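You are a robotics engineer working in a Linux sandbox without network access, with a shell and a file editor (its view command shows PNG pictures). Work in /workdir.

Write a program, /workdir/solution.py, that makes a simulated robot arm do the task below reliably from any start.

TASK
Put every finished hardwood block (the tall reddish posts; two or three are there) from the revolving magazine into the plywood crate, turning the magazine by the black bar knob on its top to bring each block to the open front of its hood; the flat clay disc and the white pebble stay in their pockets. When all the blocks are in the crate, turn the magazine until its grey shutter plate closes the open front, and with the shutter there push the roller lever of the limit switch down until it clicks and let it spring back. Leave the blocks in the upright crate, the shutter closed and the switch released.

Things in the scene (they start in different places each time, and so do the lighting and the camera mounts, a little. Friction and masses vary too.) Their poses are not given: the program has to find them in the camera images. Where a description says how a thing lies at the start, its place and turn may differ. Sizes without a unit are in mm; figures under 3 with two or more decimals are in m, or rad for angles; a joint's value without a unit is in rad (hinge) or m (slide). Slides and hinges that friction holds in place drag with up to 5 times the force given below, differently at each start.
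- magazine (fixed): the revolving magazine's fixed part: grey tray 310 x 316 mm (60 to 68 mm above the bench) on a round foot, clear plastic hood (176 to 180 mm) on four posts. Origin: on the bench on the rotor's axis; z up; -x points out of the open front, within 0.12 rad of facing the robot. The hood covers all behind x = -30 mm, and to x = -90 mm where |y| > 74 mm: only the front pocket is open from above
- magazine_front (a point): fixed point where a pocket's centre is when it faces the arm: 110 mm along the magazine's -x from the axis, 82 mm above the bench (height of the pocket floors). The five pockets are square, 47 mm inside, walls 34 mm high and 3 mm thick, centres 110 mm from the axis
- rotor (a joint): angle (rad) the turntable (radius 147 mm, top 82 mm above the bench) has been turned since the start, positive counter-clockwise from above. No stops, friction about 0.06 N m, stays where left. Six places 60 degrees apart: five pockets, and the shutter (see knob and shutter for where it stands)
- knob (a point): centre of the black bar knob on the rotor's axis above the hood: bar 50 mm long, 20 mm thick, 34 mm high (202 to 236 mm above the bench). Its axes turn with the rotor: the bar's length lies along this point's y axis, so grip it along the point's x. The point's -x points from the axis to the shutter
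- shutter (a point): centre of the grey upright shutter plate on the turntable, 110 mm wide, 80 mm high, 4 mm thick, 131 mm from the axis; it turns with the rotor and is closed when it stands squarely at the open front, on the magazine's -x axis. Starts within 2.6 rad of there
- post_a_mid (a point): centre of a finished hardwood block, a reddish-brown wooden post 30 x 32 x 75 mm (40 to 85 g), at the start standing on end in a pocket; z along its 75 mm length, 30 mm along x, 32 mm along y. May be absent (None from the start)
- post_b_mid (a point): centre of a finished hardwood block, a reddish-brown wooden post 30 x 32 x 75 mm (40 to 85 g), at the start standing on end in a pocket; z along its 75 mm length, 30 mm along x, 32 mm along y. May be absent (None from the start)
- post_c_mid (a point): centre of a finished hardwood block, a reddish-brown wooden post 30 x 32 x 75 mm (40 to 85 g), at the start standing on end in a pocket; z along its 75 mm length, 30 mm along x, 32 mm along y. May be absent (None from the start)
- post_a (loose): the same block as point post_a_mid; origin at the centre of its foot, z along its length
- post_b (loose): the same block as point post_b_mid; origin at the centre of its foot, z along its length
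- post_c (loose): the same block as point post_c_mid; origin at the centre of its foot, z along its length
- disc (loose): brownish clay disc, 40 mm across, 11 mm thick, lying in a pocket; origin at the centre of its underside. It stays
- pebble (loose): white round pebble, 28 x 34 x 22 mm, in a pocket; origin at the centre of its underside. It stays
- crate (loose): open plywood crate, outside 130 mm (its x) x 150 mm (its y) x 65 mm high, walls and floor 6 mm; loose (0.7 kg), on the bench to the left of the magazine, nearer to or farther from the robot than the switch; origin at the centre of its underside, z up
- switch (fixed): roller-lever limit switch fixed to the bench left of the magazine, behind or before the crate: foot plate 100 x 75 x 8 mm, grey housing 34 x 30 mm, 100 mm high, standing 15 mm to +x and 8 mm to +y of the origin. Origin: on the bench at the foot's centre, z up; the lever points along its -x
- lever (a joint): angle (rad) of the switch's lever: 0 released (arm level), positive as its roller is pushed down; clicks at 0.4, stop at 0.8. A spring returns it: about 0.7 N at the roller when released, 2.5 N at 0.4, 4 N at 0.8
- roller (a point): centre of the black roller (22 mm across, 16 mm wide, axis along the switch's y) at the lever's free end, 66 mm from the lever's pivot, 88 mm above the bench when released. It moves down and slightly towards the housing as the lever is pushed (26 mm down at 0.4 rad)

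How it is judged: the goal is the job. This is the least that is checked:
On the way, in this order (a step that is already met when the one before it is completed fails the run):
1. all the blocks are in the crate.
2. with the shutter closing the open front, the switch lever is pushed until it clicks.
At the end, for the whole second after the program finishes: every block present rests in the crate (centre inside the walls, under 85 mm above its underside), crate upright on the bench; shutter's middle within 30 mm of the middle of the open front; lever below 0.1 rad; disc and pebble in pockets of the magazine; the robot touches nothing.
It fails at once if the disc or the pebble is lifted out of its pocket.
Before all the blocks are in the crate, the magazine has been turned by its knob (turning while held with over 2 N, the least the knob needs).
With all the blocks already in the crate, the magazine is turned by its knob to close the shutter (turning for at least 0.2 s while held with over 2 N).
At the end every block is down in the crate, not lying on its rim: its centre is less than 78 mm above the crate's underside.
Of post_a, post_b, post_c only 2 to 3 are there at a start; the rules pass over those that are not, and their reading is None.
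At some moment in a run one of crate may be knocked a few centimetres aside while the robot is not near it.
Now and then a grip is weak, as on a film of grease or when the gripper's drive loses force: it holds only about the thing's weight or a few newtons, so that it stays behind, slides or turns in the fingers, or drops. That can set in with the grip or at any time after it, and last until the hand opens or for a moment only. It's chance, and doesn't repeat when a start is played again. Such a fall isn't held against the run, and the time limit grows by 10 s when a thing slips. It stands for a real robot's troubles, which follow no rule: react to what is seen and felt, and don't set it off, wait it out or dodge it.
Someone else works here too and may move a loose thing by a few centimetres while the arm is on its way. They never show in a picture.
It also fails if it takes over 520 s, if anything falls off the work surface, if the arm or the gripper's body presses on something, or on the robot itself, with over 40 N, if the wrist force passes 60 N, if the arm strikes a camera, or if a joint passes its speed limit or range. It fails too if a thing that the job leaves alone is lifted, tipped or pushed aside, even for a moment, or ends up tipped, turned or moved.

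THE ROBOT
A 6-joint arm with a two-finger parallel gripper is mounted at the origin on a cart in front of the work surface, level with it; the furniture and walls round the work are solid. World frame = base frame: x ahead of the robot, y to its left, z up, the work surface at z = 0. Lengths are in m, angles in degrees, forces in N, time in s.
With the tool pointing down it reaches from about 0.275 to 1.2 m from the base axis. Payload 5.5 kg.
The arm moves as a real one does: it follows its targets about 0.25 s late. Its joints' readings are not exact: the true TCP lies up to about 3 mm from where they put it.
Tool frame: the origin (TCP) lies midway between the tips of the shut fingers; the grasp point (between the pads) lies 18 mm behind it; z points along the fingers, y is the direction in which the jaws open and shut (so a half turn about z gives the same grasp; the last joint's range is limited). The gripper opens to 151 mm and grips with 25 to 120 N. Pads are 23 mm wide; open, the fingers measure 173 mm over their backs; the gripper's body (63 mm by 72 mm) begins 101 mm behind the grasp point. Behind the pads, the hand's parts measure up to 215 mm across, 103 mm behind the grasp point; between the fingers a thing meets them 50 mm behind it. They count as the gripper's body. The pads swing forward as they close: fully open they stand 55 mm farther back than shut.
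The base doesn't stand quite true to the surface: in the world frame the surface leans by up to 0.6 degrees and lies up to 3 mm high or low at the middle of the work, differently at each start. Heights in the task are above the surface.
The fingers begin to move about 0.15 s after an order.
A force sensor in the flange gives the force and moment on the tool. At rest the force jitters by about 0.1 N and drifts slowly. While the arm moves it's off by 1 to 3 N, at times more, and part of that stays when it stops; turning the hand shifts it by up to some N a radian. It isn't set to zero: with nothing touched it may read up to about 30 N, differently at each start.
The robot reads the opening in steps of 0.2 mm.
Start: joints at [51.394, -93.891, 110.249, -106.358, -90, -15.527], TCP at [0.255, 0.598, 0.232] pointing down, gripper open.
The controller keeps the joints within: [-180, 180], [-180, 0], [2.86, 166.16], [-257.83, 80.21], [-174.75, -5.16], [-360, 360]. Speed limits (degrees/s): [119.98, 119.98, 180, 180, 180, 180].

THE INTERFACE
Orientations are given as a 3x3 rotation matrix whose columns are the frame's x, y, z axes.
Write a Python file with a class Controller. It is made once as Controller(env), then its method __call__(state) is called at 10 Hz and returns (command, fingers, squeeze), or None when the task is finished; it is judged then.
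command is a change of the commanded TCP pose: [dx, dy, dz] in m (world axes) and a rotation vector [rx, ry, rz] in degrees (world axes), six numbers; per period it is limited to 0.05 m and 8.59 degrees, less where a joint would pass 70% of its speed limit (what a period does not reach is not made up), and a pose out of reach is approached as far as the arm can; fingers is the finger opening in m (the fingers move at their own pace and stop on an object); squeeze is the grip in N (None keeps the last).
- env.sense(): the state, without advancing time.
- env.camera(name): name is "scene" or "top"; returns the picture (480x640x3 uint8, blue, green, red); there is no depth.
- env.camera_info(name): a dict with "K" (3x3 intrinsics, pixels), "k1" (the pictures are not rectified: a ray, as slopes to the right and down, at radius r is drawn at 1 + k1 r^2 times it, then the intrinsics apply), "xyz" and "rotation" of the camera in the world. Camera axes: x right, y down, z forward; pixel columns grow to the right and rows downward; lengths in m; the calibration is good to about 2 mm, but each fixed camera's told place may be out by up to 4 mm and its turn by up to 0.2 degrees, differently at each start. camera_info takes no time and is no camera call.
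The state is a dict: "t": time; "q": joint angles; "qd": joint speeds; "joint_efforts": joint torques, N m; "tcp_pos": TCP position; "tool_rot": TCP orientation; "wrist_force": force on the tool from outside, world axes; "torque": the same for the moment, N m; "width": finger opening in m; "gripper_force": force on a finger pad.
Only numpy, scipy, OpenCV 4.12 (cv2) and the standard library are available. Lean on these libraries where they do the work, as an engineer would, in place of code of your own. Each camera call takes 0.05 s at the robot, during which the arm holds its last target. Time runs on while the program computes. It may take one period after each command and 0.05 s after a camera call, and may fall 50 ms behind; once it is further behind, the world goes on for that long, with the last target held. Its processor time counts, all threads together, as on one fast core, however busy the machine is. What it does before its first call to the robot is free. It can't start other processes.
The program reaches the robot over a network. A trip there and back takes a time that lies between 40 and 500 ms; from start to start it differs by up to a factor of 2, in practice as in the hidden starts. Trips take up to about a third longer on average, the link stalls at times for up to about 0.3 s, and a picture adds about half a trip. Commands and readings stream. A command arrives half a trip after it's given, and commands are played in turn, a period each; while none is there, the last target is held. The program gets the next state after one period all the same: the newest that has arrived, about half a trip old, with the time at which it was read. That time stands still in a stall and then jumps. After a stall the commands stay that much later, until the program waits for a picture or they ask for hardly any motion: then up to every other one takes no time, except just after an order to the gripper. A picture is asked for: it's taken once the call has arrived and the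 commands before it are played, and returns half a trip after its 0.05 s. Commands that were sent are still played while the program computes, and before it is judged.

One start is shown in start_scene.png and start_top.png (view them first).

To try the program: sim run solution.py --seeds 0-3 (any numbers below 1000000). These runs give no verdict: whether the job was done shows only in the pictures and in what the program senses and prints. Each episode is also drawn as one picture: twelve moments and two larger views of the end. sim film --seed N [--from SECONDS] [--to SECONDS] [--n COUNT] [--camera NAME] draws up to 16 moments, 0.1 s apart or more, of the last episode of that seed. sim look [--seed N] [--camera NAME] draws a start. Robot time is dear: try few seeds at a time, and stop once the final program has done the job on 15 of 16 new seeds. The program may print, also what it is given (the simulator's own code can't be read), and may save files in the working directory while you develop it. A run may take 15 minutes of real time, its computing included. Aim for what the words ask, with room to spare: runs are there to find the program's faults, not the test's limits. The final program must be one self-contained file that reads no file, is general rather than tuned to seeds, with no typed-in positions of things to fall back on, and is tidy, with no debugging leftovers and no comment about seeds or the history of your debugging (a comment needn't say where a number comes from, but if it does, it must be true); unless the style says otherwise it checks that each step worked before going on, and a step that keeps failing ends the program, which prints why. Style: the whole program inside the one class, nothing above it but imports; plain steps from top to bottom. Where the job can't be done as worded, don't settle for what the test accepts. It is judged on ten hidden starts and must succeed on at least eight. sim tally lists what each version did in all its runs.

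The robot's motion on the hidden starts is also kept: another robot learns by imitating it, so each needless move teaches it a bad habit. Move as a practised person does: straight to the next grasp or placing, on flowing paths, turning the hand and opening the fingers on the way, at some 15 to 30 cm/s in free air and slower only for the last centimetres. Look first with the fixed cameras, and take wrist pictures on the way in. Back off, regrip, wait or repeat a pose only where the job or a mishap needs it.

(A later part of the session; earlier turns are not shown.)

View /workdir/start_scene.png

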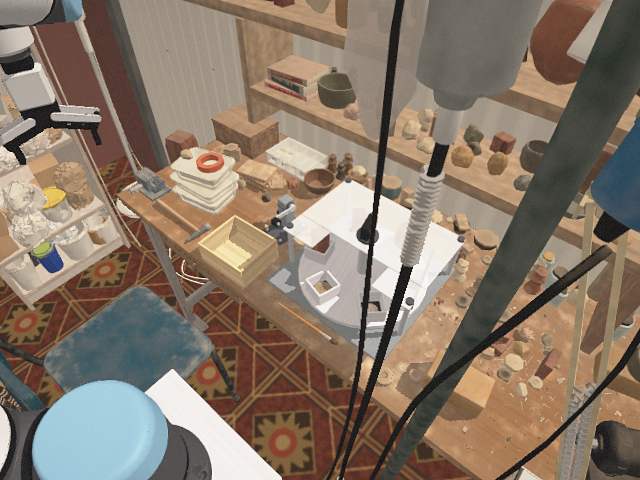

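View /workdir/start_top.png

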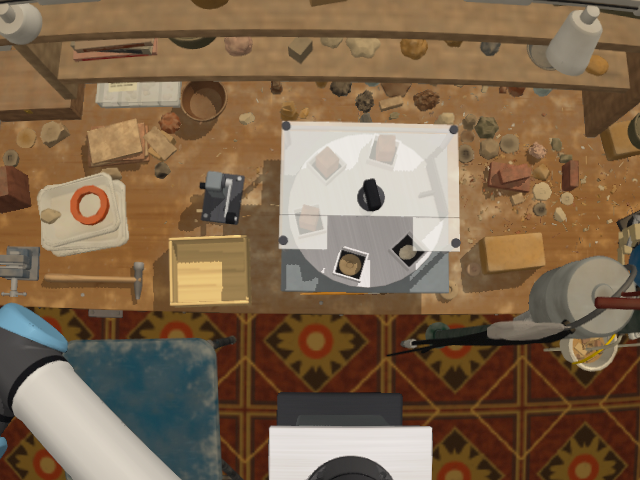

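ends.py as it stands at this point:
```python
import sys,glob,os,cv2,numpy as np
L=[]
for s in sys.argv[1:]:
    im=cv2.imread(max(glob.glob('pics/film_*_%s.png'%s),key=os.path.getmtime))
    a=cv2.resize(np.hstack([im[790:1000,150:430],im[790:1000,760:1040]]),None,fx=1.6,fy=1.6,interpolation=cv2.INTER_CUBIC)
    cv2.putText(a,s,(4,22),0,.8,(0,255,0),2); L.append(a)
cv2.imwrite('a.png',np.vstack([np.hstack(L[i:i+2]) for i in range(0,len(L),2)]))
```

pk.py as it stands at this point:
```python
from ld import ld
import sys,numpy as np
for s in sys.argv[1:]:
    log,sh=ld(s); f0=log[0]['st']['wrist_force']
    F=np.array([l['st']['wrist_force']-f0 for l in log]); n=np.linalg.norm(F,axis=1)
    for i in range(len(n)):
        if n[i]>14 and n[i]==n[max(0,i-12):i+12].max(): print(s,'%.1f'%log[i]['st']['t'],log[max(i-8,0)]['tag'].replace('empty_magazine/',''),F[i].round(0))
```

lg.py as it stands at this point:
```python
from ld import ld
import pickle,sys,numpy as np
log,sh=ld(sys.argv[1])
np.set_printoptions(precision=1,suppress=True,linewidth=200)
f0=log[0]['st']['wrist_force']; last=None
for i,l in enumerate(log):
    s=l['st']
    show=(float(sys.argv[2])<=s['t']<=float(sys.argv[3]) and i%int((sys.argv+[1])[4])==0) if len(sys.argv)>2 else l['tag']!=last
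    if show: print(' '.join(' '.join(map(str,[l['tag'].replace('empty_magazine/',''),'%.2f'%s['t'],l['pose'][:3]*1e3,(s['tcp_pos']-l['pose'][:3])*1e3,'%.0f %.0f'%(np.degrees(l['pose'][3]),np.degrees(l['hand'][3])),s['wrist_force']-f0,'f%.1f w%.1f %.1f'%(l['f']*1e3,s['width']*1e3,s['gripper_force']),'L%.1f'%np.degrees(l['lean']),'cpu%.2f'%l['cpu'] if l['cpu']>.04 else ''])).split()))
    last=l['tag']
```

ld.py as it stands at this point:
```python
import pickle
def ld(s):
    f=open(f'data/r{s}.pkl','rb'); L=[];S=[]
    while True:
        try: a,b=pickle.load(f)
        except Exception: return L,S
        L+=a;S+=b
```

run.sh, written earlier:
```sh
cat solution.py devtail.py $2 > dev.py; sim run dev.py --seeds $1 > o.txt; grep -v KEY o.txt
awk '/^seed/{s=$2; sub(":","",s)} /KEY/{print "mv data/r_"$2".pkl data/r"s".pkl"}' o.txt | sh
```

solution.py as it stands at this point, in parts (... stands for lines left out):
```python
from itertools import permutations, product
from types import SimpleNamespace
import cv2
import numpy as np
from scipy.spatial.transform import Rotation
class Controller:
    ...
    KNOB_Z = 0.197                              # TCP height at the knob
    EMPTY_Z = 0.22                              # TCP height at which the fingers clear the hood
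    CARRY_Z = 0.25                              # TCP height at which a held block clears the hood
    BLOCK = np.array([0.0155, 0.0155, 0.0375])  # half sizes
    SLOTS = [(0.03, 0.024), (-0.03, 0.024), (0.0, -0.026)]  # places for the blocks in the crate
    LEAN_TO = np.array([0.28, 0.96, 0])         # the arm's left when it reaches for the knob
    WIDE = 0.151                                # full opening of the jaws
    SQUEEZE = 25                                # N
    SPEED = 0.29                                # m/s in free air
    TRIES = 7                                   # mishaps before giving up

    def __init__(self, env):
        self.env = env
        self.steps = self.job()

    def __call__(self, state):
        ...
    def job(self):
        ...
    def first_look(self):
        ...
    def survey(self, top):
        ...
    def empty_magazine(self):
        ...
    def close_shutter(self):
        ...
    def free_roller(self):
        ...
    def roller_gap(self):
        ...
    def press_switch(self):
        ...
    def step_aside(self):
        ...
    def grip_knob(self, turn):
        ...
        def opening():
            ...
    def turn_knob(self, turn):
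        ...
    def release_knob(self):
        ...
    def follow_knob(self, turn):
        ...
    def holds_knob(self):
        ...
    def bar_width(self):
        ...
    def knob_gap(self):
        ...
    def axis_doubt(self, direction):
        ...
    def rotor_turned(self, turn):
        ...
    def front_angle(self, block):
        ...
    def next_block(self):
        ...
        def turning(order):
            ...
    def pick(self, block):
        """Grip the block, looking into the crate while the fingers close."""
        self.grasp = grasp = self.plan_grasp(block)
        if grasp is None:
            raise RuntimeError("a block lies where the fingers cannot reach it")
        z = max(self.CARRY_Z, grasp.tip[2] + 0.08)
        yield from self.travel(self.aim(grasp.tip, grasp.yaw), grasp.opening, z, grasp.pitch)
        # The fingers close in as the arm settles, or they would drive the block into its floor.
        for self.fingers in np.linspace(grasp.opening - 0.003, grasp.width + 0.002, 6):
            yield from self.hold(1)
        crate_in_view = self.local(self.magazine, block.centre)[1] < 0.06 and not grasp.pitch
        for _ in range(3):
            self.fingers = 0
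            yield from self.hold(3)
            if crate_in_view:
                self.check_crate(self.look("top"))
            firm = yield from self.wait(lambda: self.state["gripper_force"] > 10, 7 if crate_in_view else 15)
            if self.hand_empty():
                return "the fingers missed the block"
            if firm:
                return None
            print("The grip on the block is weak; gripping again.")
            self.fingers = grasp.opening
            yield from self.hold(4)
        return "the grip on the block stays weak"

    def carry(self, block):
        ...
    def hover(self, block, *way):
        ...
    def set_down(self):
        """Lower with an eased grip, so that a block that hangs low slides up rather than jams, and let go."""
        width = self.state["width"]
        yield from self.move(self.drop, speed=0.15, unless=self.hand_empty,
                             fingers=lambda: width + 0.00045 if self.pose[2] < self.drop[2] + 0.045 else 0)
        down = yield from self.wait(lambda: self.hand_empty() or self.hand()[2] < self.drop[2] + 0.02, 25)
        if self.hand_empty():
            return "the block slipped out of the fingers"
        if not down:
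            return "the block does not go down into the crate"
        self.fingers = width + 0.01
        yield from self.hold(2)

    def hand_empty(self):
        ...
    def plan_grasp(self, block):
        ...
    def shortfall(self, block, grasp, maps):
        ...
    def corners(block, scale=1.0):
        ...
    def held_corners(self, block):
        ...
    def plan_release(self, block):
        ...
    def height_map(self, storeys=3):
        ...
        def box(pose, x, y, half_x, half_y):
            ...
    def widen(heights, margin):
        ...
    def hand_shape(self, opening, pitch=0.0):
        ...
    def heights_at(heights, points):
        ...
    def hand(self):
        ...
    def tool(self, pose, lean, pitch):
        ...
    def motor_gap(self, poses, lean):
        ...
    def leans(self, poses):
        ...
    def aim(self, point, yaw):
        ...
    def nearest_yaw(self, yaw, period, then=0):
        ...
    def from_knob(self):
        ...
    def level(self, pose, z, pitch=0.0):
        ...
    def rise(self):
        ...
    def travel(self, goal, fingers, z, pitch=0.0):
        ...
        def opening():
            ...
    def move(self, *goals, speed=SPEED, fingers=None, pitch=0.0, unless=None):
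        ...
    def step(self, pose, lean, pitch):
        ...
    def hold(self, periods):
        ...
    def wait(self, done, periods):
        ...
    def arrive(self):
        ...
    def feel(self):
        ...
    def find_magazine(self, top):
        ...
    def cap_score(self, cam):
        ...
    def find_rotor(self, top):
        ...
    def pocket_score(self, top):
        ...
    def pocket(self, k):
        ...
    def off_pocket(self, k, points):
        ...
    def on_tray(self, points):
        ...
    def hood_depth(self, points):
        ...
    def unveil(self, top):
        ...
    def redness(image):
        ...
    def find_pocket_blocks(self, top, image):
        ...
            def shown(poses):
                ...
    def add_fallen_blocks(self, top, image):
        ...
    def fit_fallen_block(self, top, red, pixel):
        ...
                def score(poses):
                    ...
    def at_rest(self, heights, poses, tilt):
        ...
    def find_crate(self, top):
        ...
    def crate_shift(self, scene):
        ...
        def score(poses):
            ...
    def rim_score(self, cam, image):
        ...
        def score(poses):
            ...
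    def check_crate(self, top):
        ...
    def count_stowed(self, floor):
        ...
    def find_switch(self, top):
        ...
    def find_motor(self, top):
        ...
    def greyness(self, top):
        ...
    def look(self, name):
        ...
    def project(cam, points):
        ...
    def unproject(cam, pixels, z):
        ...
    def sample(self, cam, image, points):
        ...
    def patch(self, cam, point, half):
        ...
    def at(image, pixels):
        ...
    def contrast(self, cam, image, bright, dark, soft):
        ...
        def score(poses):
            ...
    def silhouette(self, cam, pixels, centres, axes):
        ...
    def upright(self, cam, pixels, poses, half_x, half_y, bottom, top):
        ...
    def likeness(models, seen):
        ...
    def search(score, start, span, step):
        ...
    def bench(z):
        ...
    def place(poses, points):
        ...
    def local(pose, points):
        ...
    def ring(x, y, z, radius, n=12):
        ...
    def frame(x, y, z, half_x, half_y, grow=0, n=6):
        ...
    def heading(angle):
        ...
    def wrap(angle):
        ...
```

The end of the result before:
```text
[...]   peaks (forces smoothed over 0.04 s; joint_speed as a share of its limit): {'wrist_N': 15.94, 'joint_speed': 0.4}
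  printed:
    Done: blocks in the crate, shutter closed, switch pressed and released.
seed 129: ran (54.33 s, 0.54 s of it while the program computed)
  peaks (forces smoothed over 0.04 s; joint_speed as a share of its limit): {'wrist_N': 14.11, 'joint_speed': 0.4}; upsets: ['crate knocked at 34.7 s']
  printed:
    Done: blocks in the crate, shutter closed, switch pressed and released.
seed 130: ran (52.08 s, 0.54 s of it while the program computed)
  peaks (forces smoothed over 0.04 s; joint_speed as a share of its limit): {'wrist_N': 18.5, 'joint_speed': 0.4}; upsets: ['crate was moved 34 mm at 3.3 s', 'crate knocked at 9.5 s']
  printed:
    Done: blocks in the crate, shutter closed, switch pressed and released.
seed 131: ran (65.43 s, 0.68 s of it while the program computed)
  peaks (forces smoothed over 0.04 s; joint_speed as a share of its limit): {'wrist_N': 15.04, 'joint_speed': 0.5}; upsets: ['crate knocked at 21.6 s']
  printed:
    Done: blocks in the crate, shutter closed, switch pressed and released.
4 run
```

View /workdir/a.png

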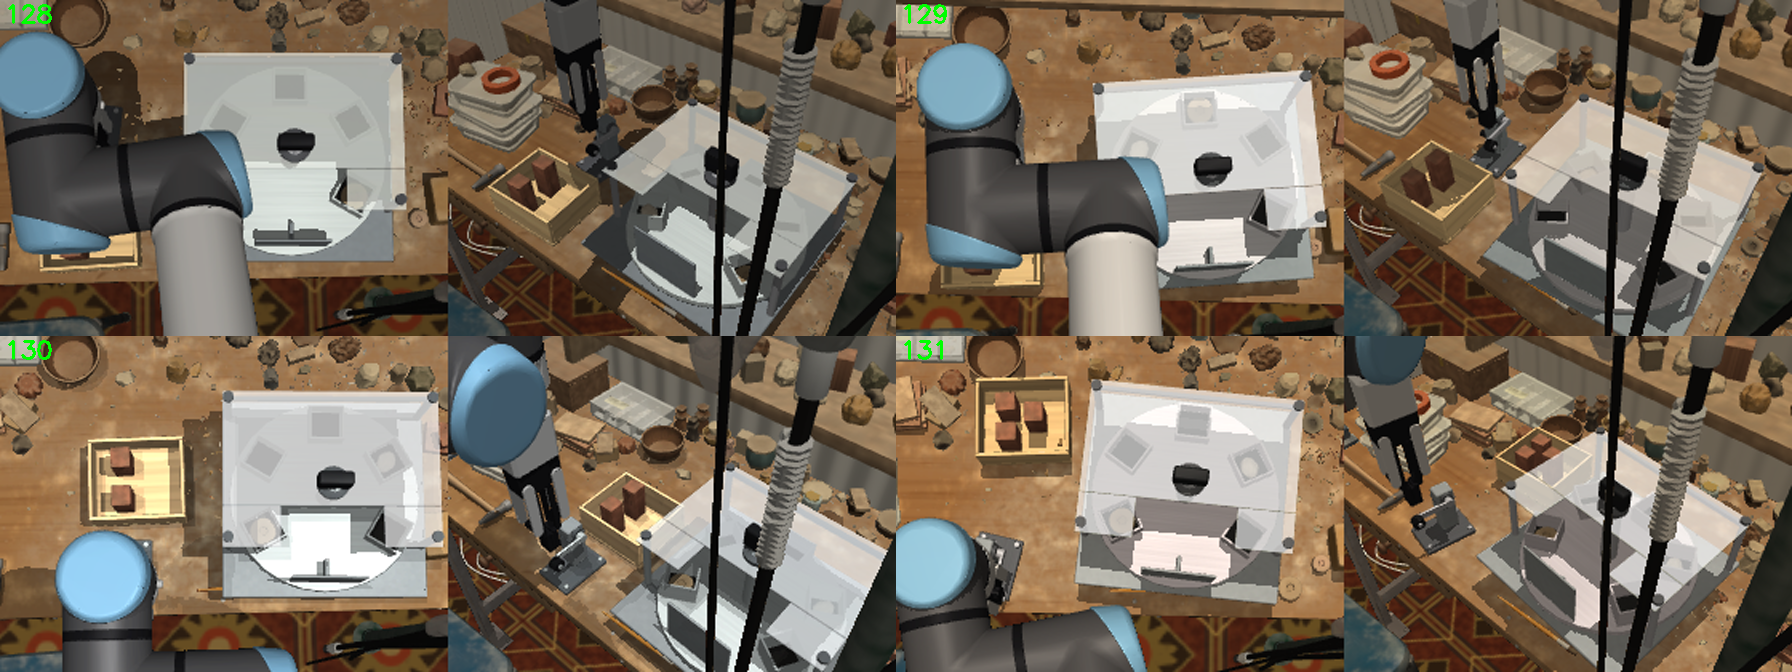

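```bash
cd /workdir && sim run solution.py --seeds 132-135 | grep -v drawn; python3 ends.py 132 133 134 135
```

View /workdir/a.png

```text
seed 132: ran (71.64 s, 0.92 s of it while the program computed)
  peaks (forces smoothed over 0.04 s; joint_speed as a share of its limit): {'wrist_N': 29.6, 'joint_speed': 0.57}
  printed:
    The grip on the block is weak; gripping again.
    The grip on the block is weak; gripping again.
    Done: blocks in the crate, shutter closed, switch pressed and released.
seed 133: ran (75.83 s, 0.87 s of it while the program computed)
  peaks (forces smoothed over 0.04 s; joint_speed as a share of its limit): {'wrist_N': 14.24, 'joint_speed': 0.53}; upsets: ['crate was moved 21 mm at 19.9 s']
  printed:
    The grip on the block is weak; gripping again.
    The crate has moved; following it.
    Done: blocks in the crate, shutter closed, switch pressed and released.
seed 134: ran (71.98 s, 0.66 s of it while the program computed)
  peaks (forces smoothed over 0.04 s; joint_speed as a share of its limit): {'wrist_N': 15.53, 'joint_speed': 0.4}; upsets: ['crate was moved 31 mm at 3.5 s', 'crate knocked at 20.5 s']
  printed:
    Done: blocks in the crate, shutter closed, switch pressed and released.
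seed 135: stopped at 34.42 s: the force at the wrist passed 60 N (34.42 s, 0.43 s of it while the program computed)
  peaks (forces smoothed over 0.04 s; joint_speed as a share of its limit): {'wrist_N': 70.73, 'joint_speed': 0.56}; upsets: ['crate knocked at 24.5 s']
4 run
```

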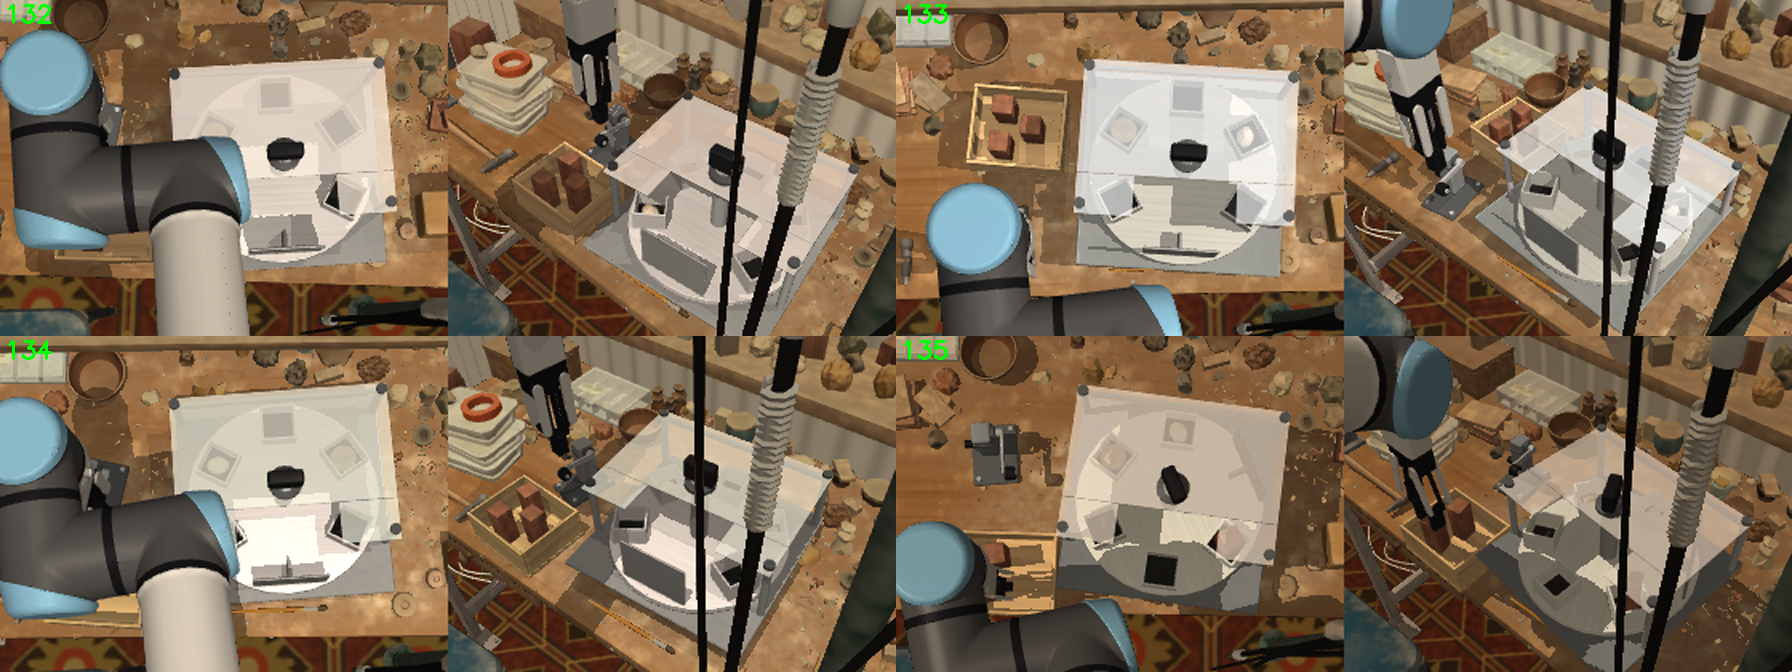

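```bash
cd /workdir && sim film --seed 135 --from 29 --to 34.4 --n 12; cp pics/part_*_135.png p135.png; sim film --seed 132 --from 10 --to 55 --n 16 >/dev/null; sh run.sh 135,132; python3 pk.py 135 132; python3 lg.py 135 29 35.5
```

View /workdir/p135.png

```text
picture: /workdir/pics/part_4_135.png
seed 135: stopped at 34.43 s: the force at the wrist passed 60 N (34.43 s, 0.45 s of it while the program computed)
  peaks (forces smoothed over 0.04 s; joint_speed as a share of its limit): {'wrist_N': 65.65, 'joint_speed': 0.56}; upsets: ['crate knocked at 24.5 s']
  printed:
seed 132: ran (67.15 s, 0.63 s of it while the program computed)
  peaks (forces smoothed over 0.04 s; joint_speed as a share of its limit): {'wrist_N': 33.87, 'joint_speed': 0.57}
  printed:
    Done: blocks in the crate, shutter closed, switch pressed and released.
    felt-seen [-2.4  1.3] felt-top [-2.9  2.6] maxlean 0.0 n 3
seed 132 drawn, picture: /workdir/pics/film_117_132.png
seed 135 drawn, picture: /workdir/pics/film_117_135.png
2 run
132 8.2 grip_knob/follow_knob [-24.  14.  25.]
132 24.7 grip_knob/follow_knob [-3.  3. 16.]
pick/hold 29.02 [434.9 13.2 123. ] [0. 0. 1.2] 156 156 [ 1.4 -5.6 0.5] f0.0 w46.7 0.0 L0.0
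pick/wait/hold 29.15 [434.9 13.2 123. ] [0. 0. 0.5] 156 156 [ 0.8 -5.6 0.5] f0.0 w40.9 0.0 L0.0 cpu0.09
carry/hover/move 30.11 [434.9 13.2 126.5] [ 0.1 -0.1 -3.3] 156 156 [ 0.8 -5.7 1.2] f0.0 w29.6 13.5 L0.0 cpu0.04
carry/hover/move 30.19 [434.9 13.2 136.8] [ 0.1 -0.1 -13.7] 156 156 [ 0.5 -5.5 1.3] f0.0 w29.6 13.5 L0.0
carry/hover/move 30.31 [434.9 13.2 154. ] [ 0.1 -0. -30.9] 156 156 [ 0.7 -5.6 1.2] f0.0 w29.6 13.5 L0.0
carry/hover/move 30.38 [434.9 13.2 178.2] [ 0.1 -0.1 -55. ] 156 156 [ 0.9 -5.7 1.1] f0.0 w29.6 13.5 L0.0
carry/hover/move 30.46 [434.9 13.2 206.8] [ 0.1 -0.1 -83.7] 156 156 [ 0.6 -5.5 1.2] f0.0 w29.6 13.5 L0.0
carry/hover/move 30.59 [434. 19.7 233.8] [ 0.8 -6.5 -110.4] 157 156 [ 0.4 -4.8 -1.3] f0.0 w29.6 13.3 L0.0
carry/hover/move 30.69 [430.5 45.2 245.8] [ 4.2 -32. -120.2] 159 156 [-0.2 -4.7 -1.9] f0.0 w29.6 13.3 L0.0
carry/hover/move 30.77 [426.7 73.5 249.5] [ 8. -60.2 -119.2] 162 156 [ 0.5 -4.9 -1.9] f0.0 w29.6 13.3 L0.0
carry/hover/move 30.86 [422.8 102. 250. ] [ 12. -88.8 -111.5] 164 156 [-0. -5.3 -2. ] f0.0 w29.6 13.3 L0.0
carry/hover/move 31.01 [418.9 130.5 250. ] [ 16.4 -117.5 -86.6] 167 156 [-0.5 -4.4 -2.6] f0.0 w29.6 13.3 L0.0
carry/hover/move 31.09 [415.1 159. 250. ] [ 20.6 -145.5 -68.1] 169 156 [ 0.2 -5. -2.2] f0.0 w29.6 13.3 L0.0
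carry/hover/move 31.22 [411.2 187.5 250. ] [ 24.2 -166.6 -39.8] 172 157 [ 1.2 -6.3 -0.3] f0.0 w29.6 13.3 L0.0
carry/hover/move 31.26 [407.3 216. 248.9] [ 27.5 -189.8 -30.9] 174 158 [ 1.4 -8. 0.6] f0.0 w29.6 13.3 L0.0
carry/hover/move 31.42 [403.6 243.5 242.6] [ 27.5 -190.1 -4.8] 177 160 [ 0.8 -5.2 -0.7] f0.0 w29.6 13.3 L0.0
carry/hover/move 31.51 [400.7 264.5 228.2] [ 27.8 -192.5 15.2] 179 162 [-0.8 -5.7 0.3] f0.0 w29.6 13.3 L0.0
carry/hover/move 31.62 [399.5 273.5 208. ] [ 25.7 -176. 38.9] 179 164 [-0.3 -6.2 -1.5] f0.0 w29.6 13.3 L0.0
carry/hover/move 31.67 [399.4 274.4 189.1] [ 24.2 -164. 58.7] 179 165 [ 0.7 -7.2 -1.1] f0.0 w29.6 13.3 L0.0
carry/hover/move 31.82 [399.4 274.4 173.6] [ 19. -123.7 75.7] 179 168 [ 1.4 -6.2 -1.1] f0.0 w29.6 13.3 L0.0
carry/hover/move 31.89 [399.4 274.4 161.5] [ 16.3 -102.9 87.8] 179 170 [ 0.8 -4.6 -1.1] f0.0 w29.6 13.3 L0.0
carry/hover/move 32.02 [399.4 274.4 152.9] [ 11.9 -68.6 93.5] 179 173 [ 0.3 -4.9 -0.1] f0.0 w29.6 13.3 L0.0
carry/hover/move 32.10 [399.4 274.4 147.8] [ 9. -47.7 93. ] 179 175 [ 1.6 -5. 0.9] f0.0 w29.6 13.3 L0.0
carry/hover/move 32.19 [399.4 274.4 146. ] [ 6.2 -29.1 84.3] 179 177 [ 1.8 -3.7 -0.2] f0.0 w29.6 13.3 L0.0
carry/hold 32.30 [399.4 274.4 146. ] [ 3.7 -14.7 68. ] 179 178 [ 2.1 -5.3 -0. ] f0.0 w29.6 13.3 L0.0
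carry/hold 32.38 [399.4 274.4 146. ] [ 2.5 -8.8 55.9] 179 179 [ 0.5 -4.9 -0.3] f0.0 w29.6 13.3 L0.0
set_down/move 32.49 [399.4 274.4 142.7] [ 1.4 -3.8 41.4] 179 179 [ 1.6 -4.5 -1.4] f0.0 w29.6 13.3 L0.0
set_down/move 33.17 [399.4 274.4 132.9] [-0. -0. 13.7] 179 179 [ 2.3 -6. -0.7] f0.0 w29.6 13.3 L0.0
set_down/move 33.29 [399.4 274.4 118.5] [-0. -0. 27.7] 179 179 [ 2.2 -5.9 -0.8] f0.0 w29.6 13.3 L0.0
set_down/move 33.42 [399.4 274.4 104. ] [-0. -0. 42.1] 179 179 [ 2.1 -5.9 -0.5] f0.0 w29.6 13.3 L0.0
set_down/move 33.52 [399.4 274.4 89.5] [-0. -0. 56.5] 179 179 [ 2. -5.9 -0.6] f0.0 w29.6 13.3 L0.0
set_down/move 33.62 [399.4 274.4 75.3] [ 0. 0. 70.] 179 179 [ 1.6 -6.1 -0.7] f30.0 w29.6 13.3 L0.0
set_down/move 33.71 [399.4 274.4 63.8] [ 0.1 0. 79.4] 179 179 [ 1.6 -5.9 -0.3] f30.0 w29.6 13.3 L0.0
set_down/move 33.83 [399.4 274.4 55.6] [ 0.2 0.1 81.5] 179 179 [ 1.5 -5.6 0.7] f30.0 w29.6 13.3 L0.0
set_down/move 33.91 [399.4 274.4 51.3] [ 0.3 0.1 78.5] 179 179 [ 2.1 -6.5 -0.4] f30.0 w29.6 13.3 L0.0
set_down/move 34.00 [399.4 274.4 49. ] [ 0.3 0.1 71.1] 179 179 [ 2.2 -5.4 -0.4] f30.0 w29.6 13.5 L0.0
set_down/wait/hold 34.08 [399.4 274.4 49. ] [ 0.4 0.1 61.7] 179 179 [ 1.2 -5.8 -0.8] f30.0 w29.6 13.5 L0.0
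set_down/wait/hold 34.20 [399.4 274.4 49. ] [ 0.5 0.1 47. ] 179 179 [ 2.3 -6.6 -0.4] f30.0 w29.8 9.6 L0.0
```

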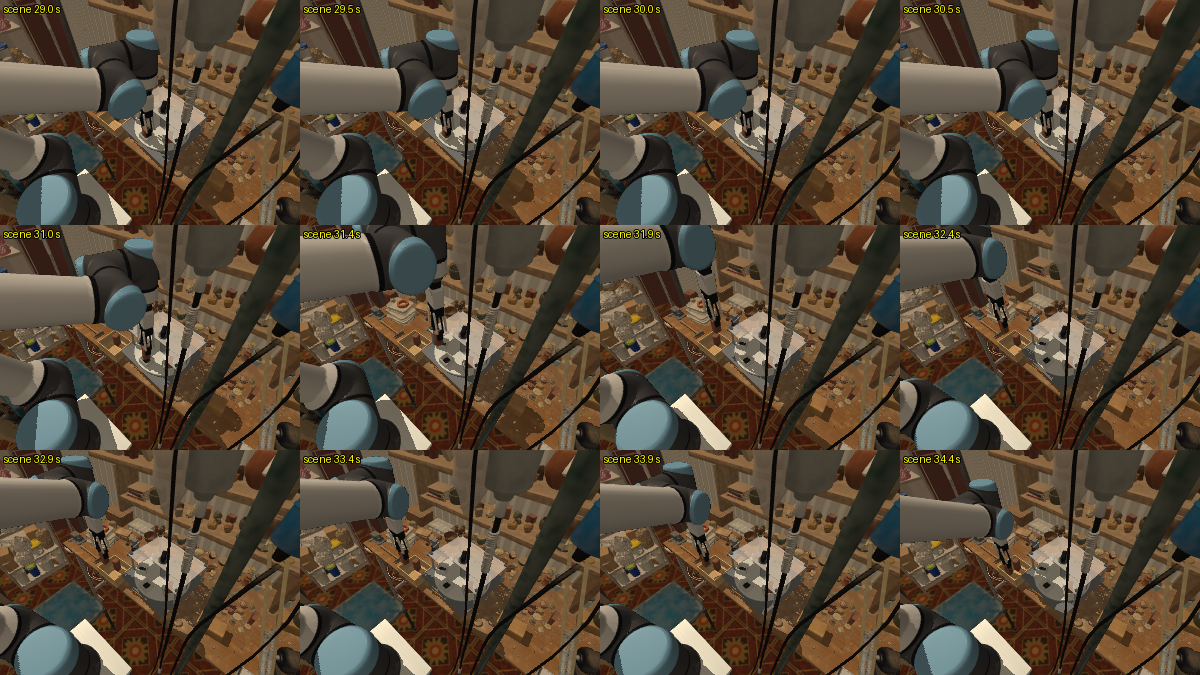

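```bash
cd /workdir && cat > fr4.py <<'E'
from ld import ld
import sys,cv2,numpy as np
from types import SimpleNamespace as NS
from solution import Controller
log,sh=ld('135'); L=[]
c=Controller(None); c.__dict__.update(sh[-1]['vars']); print(c.crate,c.axis-c.magazine[:2],c.taken,c.drop)
p=c.drop.copy(); p[:2]-=c.axis-c.magazine[:2]; print(c.local(c.crate,p))
for x in (sh[-4],sh[-2],sh[-1]):
  top=NS(**x['cam'])
  u,v=c.project(top,np.r_[c.crate[:2],.05]).astype(int); im=cv2.resize(x['cam']['image'][v-60:v+60,u-60:u+60],None,fx=5,fy=5)
  def dots(P,col):
    for q in c.project(top,P): cv2.circle(im,tuple(np.round((q-[u-60,v-60])*5+2).astype(int)),1,col,-1)
  dots(c.bench(.081)[c.stowed],(0,255,0)); h=c.place(p[[0,1,3]],c.hand_shape(.03))[:16]; h[:,2]=.065; dots(h,(255,0,0)); dots(c.place(c.crate,c.frame(0,0,.065,.062,.072)),(0,0,255)); L.append(im)
cv2.imwrite('a.png',np.hstack(L))
E
python3 fr4.py; python3 lg.py 132 7 9.5
```

View /workdir/a.png

```text
[ 0.4265      0.2485     -0.01079633] [0.00264046 0.00153594] 1416 [0.39940131 0.27435841 0.049      3.13079633]
[-0.03000001  0.02399999]
grip_knob/follow_knob 7.02 [548.5 -27.2 197. ] [ 0. -0. -0.] 47 47 [ 0.2 -0.1 -0.1] f23.7 w27.3 0.0 L0.0
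grip_knob/follow_knob 7.11 [548.5 -27.2 197. ] [ 0. 0. -0.] 47 47 [ 0.2 -0.1 -0. ] f23.2 w26.8 0.0 L0.0
grip_knob/follow_knob 7.19 [548.5 -27.2 197. ] [-0. 0. -0.] 47 47 [ 0.5 -0.2 0. ] f22.7 w26.8 0.0 L0.0
grip_knob/follow_knob 7.31 [548.5 -27.2 197. ] [ 0. 0. -0.] 47 47 [ 0.1 -0.2 -0.1] f22.2 w25.9 0.0 L0.0
grip_knob/follow_knob 7.37 [548.5 -27.2 197. ] [-0. -0. -0.] 47 47 [ 0.4 -0.3 0.1] f21.7 w25.6 0.0 L0.0
grip_knob/follow_knob 7.47 [548.5 -27.2 197. ] [-0. 0. -0.] 47 47 [-0.7 0.3 0.8] f21.2 w25.2 0.5 L0.0
grip_knob/follow_knob 7.62 [546.7 -25.4 197. ] [ 1.6 -1.5 0. ] 47 47 [-7.2 3.9 7.4] f20.7 w24.5 4.2 L0.0
grip_knob/follow_knob 7.70 [546.8 -25.5 197. ] [ 1.4 -1.4 0. ] 47 47 [-9.2 5.8 9.9] f20.2 w24.0 5.5 L0.0
grip_knob/follow_knob 7.82 [546.8 -25.5 197. ] [ 1.3 -1.2 0.1] 47 47 [-12.5 7.2 13.2] f19.7 w23.6 7.3 L0.0
grip_knob/follow_knob 7.92 [546.8 -25.6 197. ] [ 1.1 -1. 0.1] 47 47 [-14.9 8.8 15.3] f19.2 w23.1 8.6 L0.0
grip_knob/follow_knob 8.02 [546.9 -25.6 197. ] [ 0.9 -0.8 0.1] 47 47 [-18.4 11. 18.7] f18.7 w22.6 10.5 L0.0
grip_knob/follow_knob 8.12 [546.9 -25.7 197. ] [ 0.8 -0.7 0.1] 47 47 [-20.2 12. 21.1] f0.0 w22.2 11.7 L0.0
grip_knob/follow_knob 8.21 [547. -25.8 197. ] [ 0.6 -0.5 0.2] 47 47 [-23.6 14.1 25.2] f0.0 w21.7 13.8 L0.0
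grip_knob/follow_knob 8.28 [546.9 -25.6 197. ] [ 0.6 -0.4 0.2] 47 47 [-16.8 9.8 18.1] f0.0 w21.5 10.1 L0.0
grip_knob/follow_knob 8.43 [546.7 -25.5 197. ] [ 0.2 -0.1 0.3] 47 47 [-13. 7.9 14.5] f0.0 w20.6 7.7 L0.0
grip_knob/follow_knob 8.53 [546.8 -25.4 197.3] [-0. 0. 0.] 47 47 [-10.4 6.5 11.8] f0.0 w19.9 6.5 L0.0
turn_knob/follow_knob 8.62 [546.7 -25.4 197.3] [-0. 0. 0.] 48 47 [-9.4 5.5 12.2] f18.6 w19.6 14.3 L0.0
turn_knob/follow_knob 8.69 [546.7 -25.3 197.3] [-0. 0. 0.] 49 47 [-8.4 5.4 11.1] f18.6 w19.6 14.5 L0.0
turn_knob/follow_knob 8.79 [546.7 -25.3 197.3] [-0. 0. 0.] 51 47 [-9.3 5.4 12.2] f18.6 w19.4 23.4 L0.0
turn_knob/follow_knob 8.88 [546.7 -25.3 197.3] [-0. 0. 0.] 52 47 [-9.9 5.6 12.6] f18.6 w19.4 23.8 L0.0
turn_knob/follow_knob 8.93 [546.7 -25.3 197.3] [0. 0. 0.] 53 47 [-10.2 5.7 12.8] f18.6 w19.4 23.8 L0.0
turn_knob/follow_knob 9.12 [546.7 -25.3 197.3] [-0. 0. 0.] 55 47 [-8.6 4.9 11. ] f18.6 w19.4 23.8 L0.0
turn_knob/follow_knob 9.23 [546.7 -25.3 197.4] [-0. 0. 0.] 56 47 [-6.6 3.7 8.6] f18.6 w19.4 24.0 L0.0
turn_knob/follow_knob 9.31 [546.7 -25.3 197.4] [-0. 0. 0.] 57 47 [-5.1 3. 7. ] f18.6 w19.4 24.1 L0.0
turn_knob/follow_knob 9.43 [546.7 -25.3 197.4] [-0. 0. 0.] 59 48 [-5.3 2.1 5.7] f18.6 w19.4 24.2 L0.0
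```

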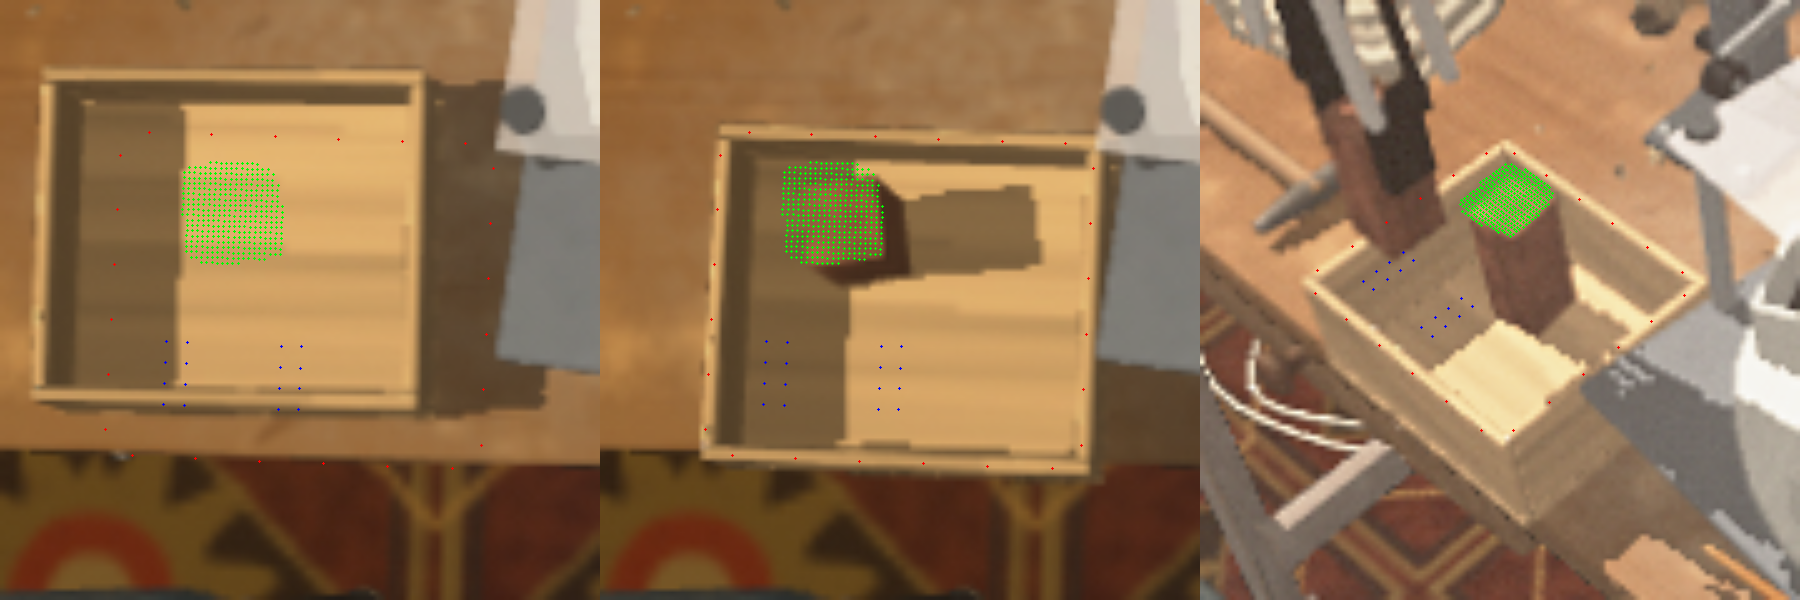

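```bash
cd /workdir && cat > gf.py <<'E'
from ld import ld
import numpy as np,sys
for s in sys.argv[1:]:
    log,sh=ld(s)
    for i in range(1,len(log)):
        if 'set_down' in log[i]['tag'] and 'set_down' not in log[i-1]['tag']:
            W=log[i:i+32]; f0=log[i]['st']['wrist_force'][2]
            print(s,'%.2f %.1f |'%(log[i]['st']['width']*1e3,log[i]['st']['gripper_force']),' '.join('%.0f:%.1f'%(l['st']['tcp_pos'][2]*1e3,l['st']['gripper_force']) for l in W if l['st']['tcp_pos'][2]<.11 and l['st']['width']<.034),'Fz %.0f'%max(l['st']['wrist_force'][2]-f0 for l in W))
E
python3 gf.py 135 132 125 114 36 104 105 100 102 2 12 24 25 15; sim film --seed 135 --from 34.1 --to 34.43 --n 4
```

```text
135 28.88 31.6 | 97:31.6 88:15.9 75:15.4 67:15.5 59:15.4 55:15.5 52:15.5 51:15.5 50:15.5 50:15.7 Fz 4
135 29.57 13.3 | 96:9.6 Fz 2
132 29.34 25.7 | 104:25.7 94:25.7 87:6.7 73:6.5 66:6.5 63:6.5 54:6.5 52:6.5 51:6.5 50:6.5 49:6.5 49:6.5 Fz 3
132 31.42 25.3 | 109:25.3 96:5.0 89:4.0 89:4.0 66:4.0 60:4.0 53:4.0 51:4.0 50:4.0 50:4.0 49:4.0 49:4.0 Fz 2
132 31.42 25.4 | 108:25.4 100:25.4 89:7.6 72:7.5 66:7.5 57:7.5 53:7.5 51:7.5 50:7.5 49:7.5 49:7.5 49:7.5 49:7.5 Fz 1
125 29.11 25.5 | 101:25.5 92:25.5 80:25.5 70:13.9 63:13.5 57:13.5 53:13.5 51:13.5 50:13.5 49:3.1 Fz 4
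125 29.34 24.9 | 103:24.9 91:11.0 80:11.0 68:11.0 62:11.0 55:11.0 52:11.0 50:11.0 50:11.0 Fz 4
114 29.11 25.2 | 102:25.2 96:25.2 83:25.2 73:17.6 65:11.7 58:11.7 53:11.7 51:11.7 50:11.7 50:11.7 49:11.7 49:11.7 Fz 3
114 29.11 25.6 | 104:25.6 90:25.6 78:22.3 69:11.6 59:11.6 55:11.6 53:11.6 51:11.6 50:11.6 49:11.6 49:11.6 49:11.6 Fz 1
114 31.19 25.6 | 100:25.6 83:25.6 71:9.9 62:9.7 57:9.7 56:9.7 53:9.7 50:9.7 49:9.7 49:9.7 49:9.7 Fz 1
36 30.95 31.8 | 99:31.8 94:31.8 91:31.8 81:31.8 63:16.0 57:15.9 53:15.9 51:16.0 50:16.1 50:16.9 50:17.0 50:17.2 Fz 12
36 31.42 19.9 | 97:11.4 84:4.0 72:4.0 62:4.0 57:4.0 53:4.0 51:4.0 50:4.0 49:4.0 49:4.0 49:4.0 Fz 1
36 29.34 25.6 | 109:25.6 104:25.6 91:6.2 71:6.2 66:6.2 59:6.2 52:6.2 51:6.2 50:6.2 49:6.2 49:6.2 49:6.2 Fz 2
104 29.11 25.5 | 102:25.5 90:25.5 76:25.5 66:11.9 59:11.9 57:11.9 53:11.9 51:11.9 50:11.9 49:11.9 Fz 4
104 29.11 25.5 | 98:25.5 88:25.5 72:11.9 63:11.8 61:11.8 56:11.8 51:11.8 50:11.8 49:11.8 49:11.8 49:0.0 Fz 2
105 29.34 25.6 | 105:25.6 92:25.6 81:25.6 70:7.2 63:6.4 58:6.4 53:6.4 51:6.4 50:6.4 49:6.4 Fz 3
105 29.57 24.9 | 98:24.9 86:24.9 73:12.9 64:12.3 59:12.3 55:12.3 51:12.3 50:12.3 49:12.3 Fz 3
100 31.19 25.9 | 107:25.9 99:25.9 88:25.9 77:25.9 67:10.4 61:10.2 56:10.2 52:10.2 51:10.2 50:10.2 49:10.2 49:10.2 49:0.0 Fz 1
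100 31.19 25.7 | 100:25.7 77:25.7 67:10.1 59:10.1 54:10.1 52:10.1 51:10.1 50:10.1 50:10.1 49:10.1 Fz 1
100 31.19 25.4 | 105:25.4 96:25.4 87:25.4 68:10.3 63:10.3 61:10.3 55:10.3 51:10.3 50:10.3 49:10.3 49:10.3 Fz 2
102 31.19 25.0 | 107:25.0 91:25.0 82:25.0 70:13.7 62:11.5 56:11.5 53:11.5 51:11.5 50:11.5 50:11.5 49:11.9 49:0.0 Fz 3
102 29.11 25.0 | 105:25.0 91:25.0 79:25.0 68:10.9 61:10.9 55:10.9 52:10.9 50:10.9 50:12.1 50:12.4 Fz 13
102 29.11 25.0 | 92:25.0 82:25.0 68:11.2 61:11.2 56:11.2 53:11.2 51:11.2 50:11.9 50:12.0 Fz 10
2 31.19 25.1 | 96:25.1 87:25.1 81:25.1 72:18.9 59:9.6 55:9.6 53:9.6 51:9.6 50:10.1 50:10.3 50:10.5 Fz 9
2 29.11 25.3 | 103:25.3 90:25.3 80:25.3 72:11.5 65:11.2 57:11.2 52:11.2 51:11.2 50:11.3 50:11.8 50:12.2 Fz 9
12 29.34 24.9 | 109:24.9 100:24.9 90:24.9 88:24.9 77:24.9 61:10.3 56:10.3 52:10.3 51:10.3 50:10.3 50:10.3 49:10.3 49:10.3 Fz 1
12 31.19 25.0 | 101:25.0 84:25.0 75:11.4 70:10.8 66:10.8 56:10.8 54:10.8 51:10.8 50:10.8 49:10.8 49:10.8 49:0.0 Fz 1
24 29.34 25.0 | 108:25.0 95:25.0 83:5.8 71:5.7 64:5.7 61:5.7 54:5.7 52:5.7 50:5.7 50:6.6 50:6.8 50:6.7 Fz 10
24 31.19 25.1 | 105:25.1 80:25.1 76:19.0 68:9.9 57:9.8 54:9.8 52:9.8 50:11.3 50:11.6 50:11.7 50:11.8 Fz 19
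24 31.19 25.6 | 96:25.6 81:25.6 70:9.9 61:9.8 55:9.8 53:9.8 51:9.8 50:10.8 50:11.5 50:11.4 Fz 14
15 31.19 25.1 | 107:25.1 96:25.1 87:9.1 74:8.9 66:8.9 65:8.9 58:8.9 52:8.9 51:10.6 50:10.9 50:11.1 Fz 20
15 31.19 25.1 | 100:25.1 91:25.1 77:19.7 68:12.2 66:12.2 59:12.2 52:12.2 52:12.2 50:13.3 50:12.6 50:12.2 Fz 17
picture: /workdir/pics/part_6_135.png
```

View /workdir/pics/part_6_135.png

```bash
cd /workdir && python3 - <<'E'
import cv2
im=cv2.imread('pics/film_117_135.png')
cv2.imwrite('a.png',cv2.resize(im[850:970,770:890],None,fx=7,fy=7,interpolation=cv2.INTER_CUBIC)*1)
E
```

View /workdir/a.png

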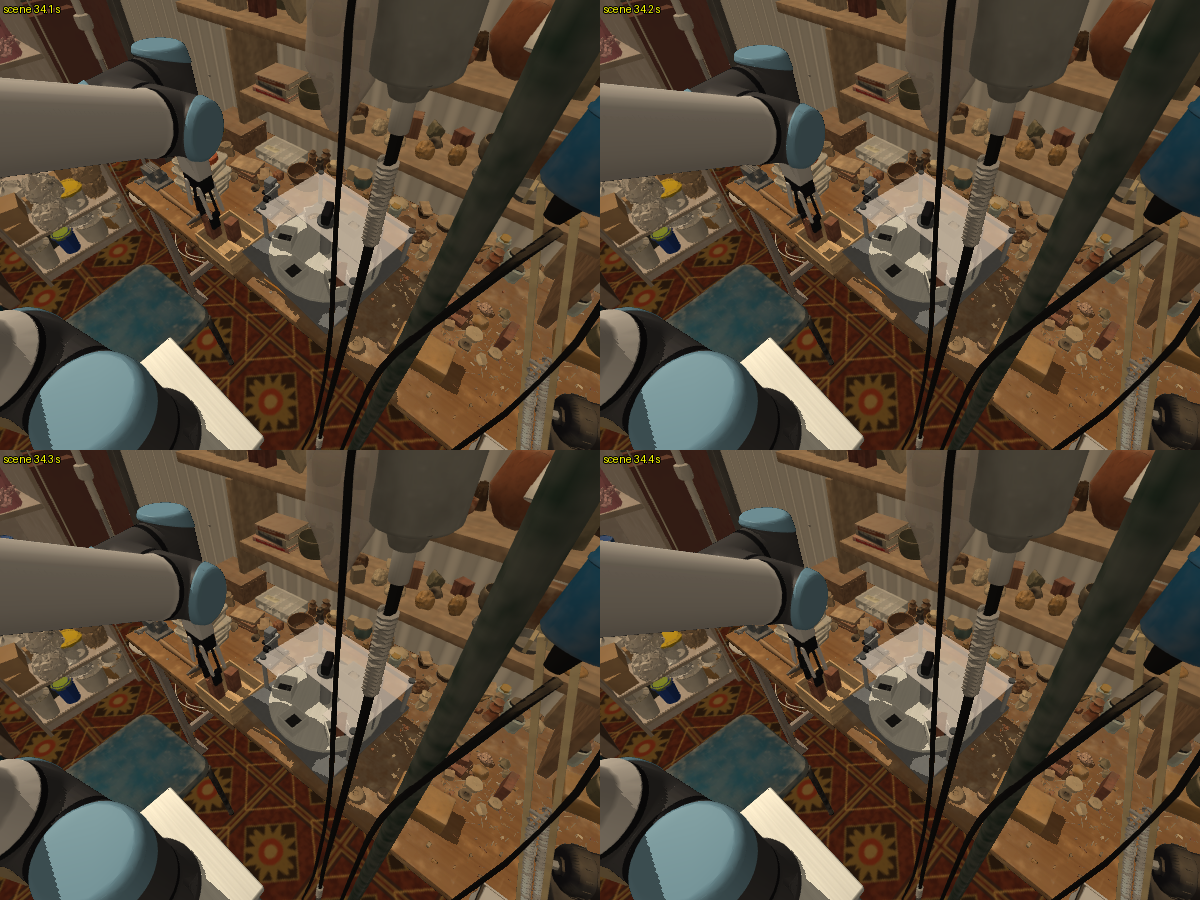

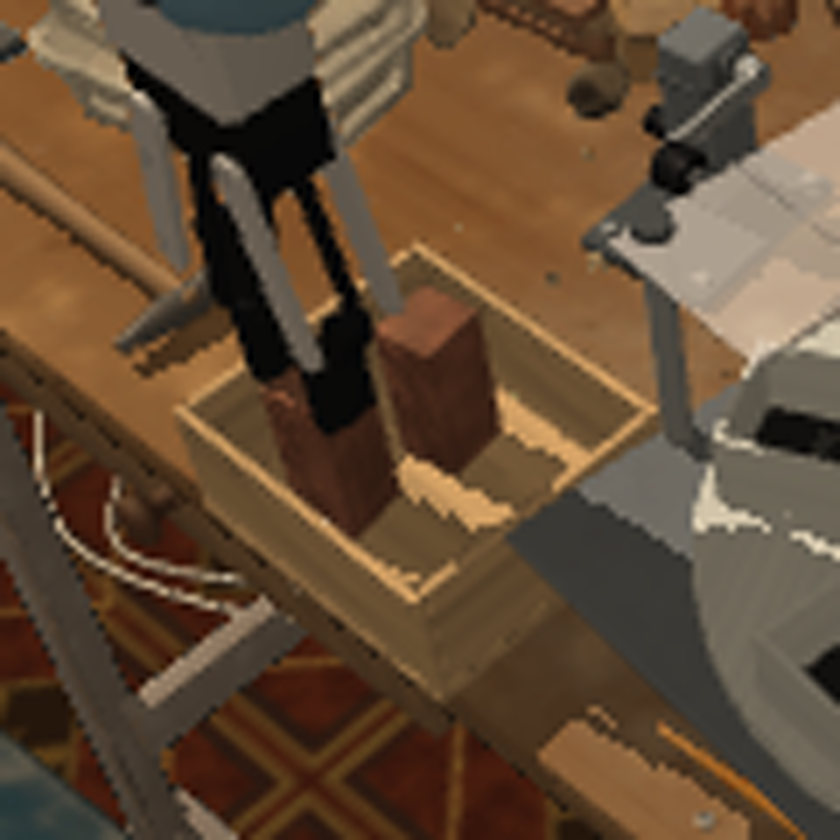

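```bash
cd /workdir && python3 - <<'E'
s=open('solution.py').read()
def rep(a,b):
    global s
    assert s.count(a)==1,a
    s=s.replace(a,b)
rep('''        width = self.state["width"]
        yield from self.move(self.drop''','''        width, force = self.state["width"], self.state["gripper_force"]
        eased = width + (force - 7) / self.PAD_STIFFNESS if force > 16 else 0
        yield from self.move(self.drop''')
rep("width + 0.00045 if self.pose[2] < self.drop[2] + 0.045 else 0","eased if self.pose[2] < self.drop[2] + 0.033 else 0")
rep('''    SPEED = 0.29 ''','''    PAD_STIFFNESS = 45000                       # N of grip per m of opening
    SPEED = 0.29 ''')
rep('''print("The grip on the block is weak; gripping again.")''','''print(f"The grip on the block is only {self.state['gripper_force']:.1f} N; gripping again.")''')
open('solution.py','w').write(s)
E
cat > inj4.py <<'E'
Dev=Controller
class Controller(Dev):
    k=0
    def carry(s,block):
        s.k+=1
        if s.k==2:
            print('first',s.state['gripper_force'])
        yield from Dev.carry(s,block)
    def pick(s,block):
        r=yield from Dev.pick(s,block)
        if s.k==2:
            g=s.grasp
            for end in (.002,.002,.002,.006,.006,.006,.01,.01):
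                s.fingers=g.opening; yield from s.hold(5)
                for s.fingers in np.linspace(g.opening-.003,g.width+end,6): yield from s.hold(1)
                s.fingers=0; o=[]
                for _ in range(14):
                    yield from s.hold(1); o.append('%.1f/%.0f'%(s.state['width']*1e3,s.state['gripper_force']))
                print(end,*o[4:])
            raise RuntimeError('test over')
        return r
E
sh run.sh 135 inj4.py; python3 gf.py 135
```

```text
seed 135: ran (65.78 s, 0.53 s of it while the program computed)
  peaks (forces smoothed over 0.04 s; joint_speed as a share of its limit): {'wrist_N': 9.51, 'joint_speed': 0.56}; upsets: ['crate knocked at 24.5 s']
  printed:
    first 26.3801246881485
    0.002 33.0/0 29.1/26 29.1/26 29.1/26 29.1/26 29.1/26 29.1/26 29.1/26 29.1/26 29.1/26
    0.002 33.5/0 29.1/26 29.1/26 29.1/26 29.1/26 29.1/26 29.1/26 29.1/26 29.1/26 29.1/26
    0.002 33.3/0 29.1/25 29.1/26 29.1/26 29.1/26 29.1/26 29.1/26 29.1/26 29.1/26 29.1/26
    0.006 37.2/0 31.9/0 29.1/26 29.1/26 29.1/26 29.1/26 29.1/26 29.1/26 29.1/26 29.1/26
    0.006 40.2/0 37.2/0 30.7/0 29.1/26 29.1/26 29.1/26 29.1/26 29.1/26 29.1/26 29.1/26
    0.006 37.2/0 31.9/0 29.1/26 29.1/26 29.1/26 29.1/26 29.1/26 29.1/26 29.1/26 29.1/26
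    0.01 41.1/0 33.3/0 29.1/26 29.1/26 29.1/26 29.1/26 29.1/26 29.1/26 29.1/26 29.1/26
    0.01 41.6/0 34.6/0 29.1/26 29.1/26 29.1/26 29.8/8 29.8/5 29.8/5 29.8/5 29.8/5
    Stopped: test over
    felt-seen [3.  0.7] felt-top [2.6 1.5] maxlean 0.0 n 3
seed 135 drawn, picture: /workdir/pics/film_118_135.png
1 run
135 29.11 25.6 | 97:25.6 88:25.6 75:25.6 67:25.6 60:12.6 55:12.6 52:12.6 51:12.6 50:12.6 50:12.6 Fz 3
135 29.34 25.1 | 94:25.1 81:7.3 72:7.1 62:7.1 57:7.1 52:7.1 51:7.1 50:7.1 49:7.1 49:0.0 Fz 3
```

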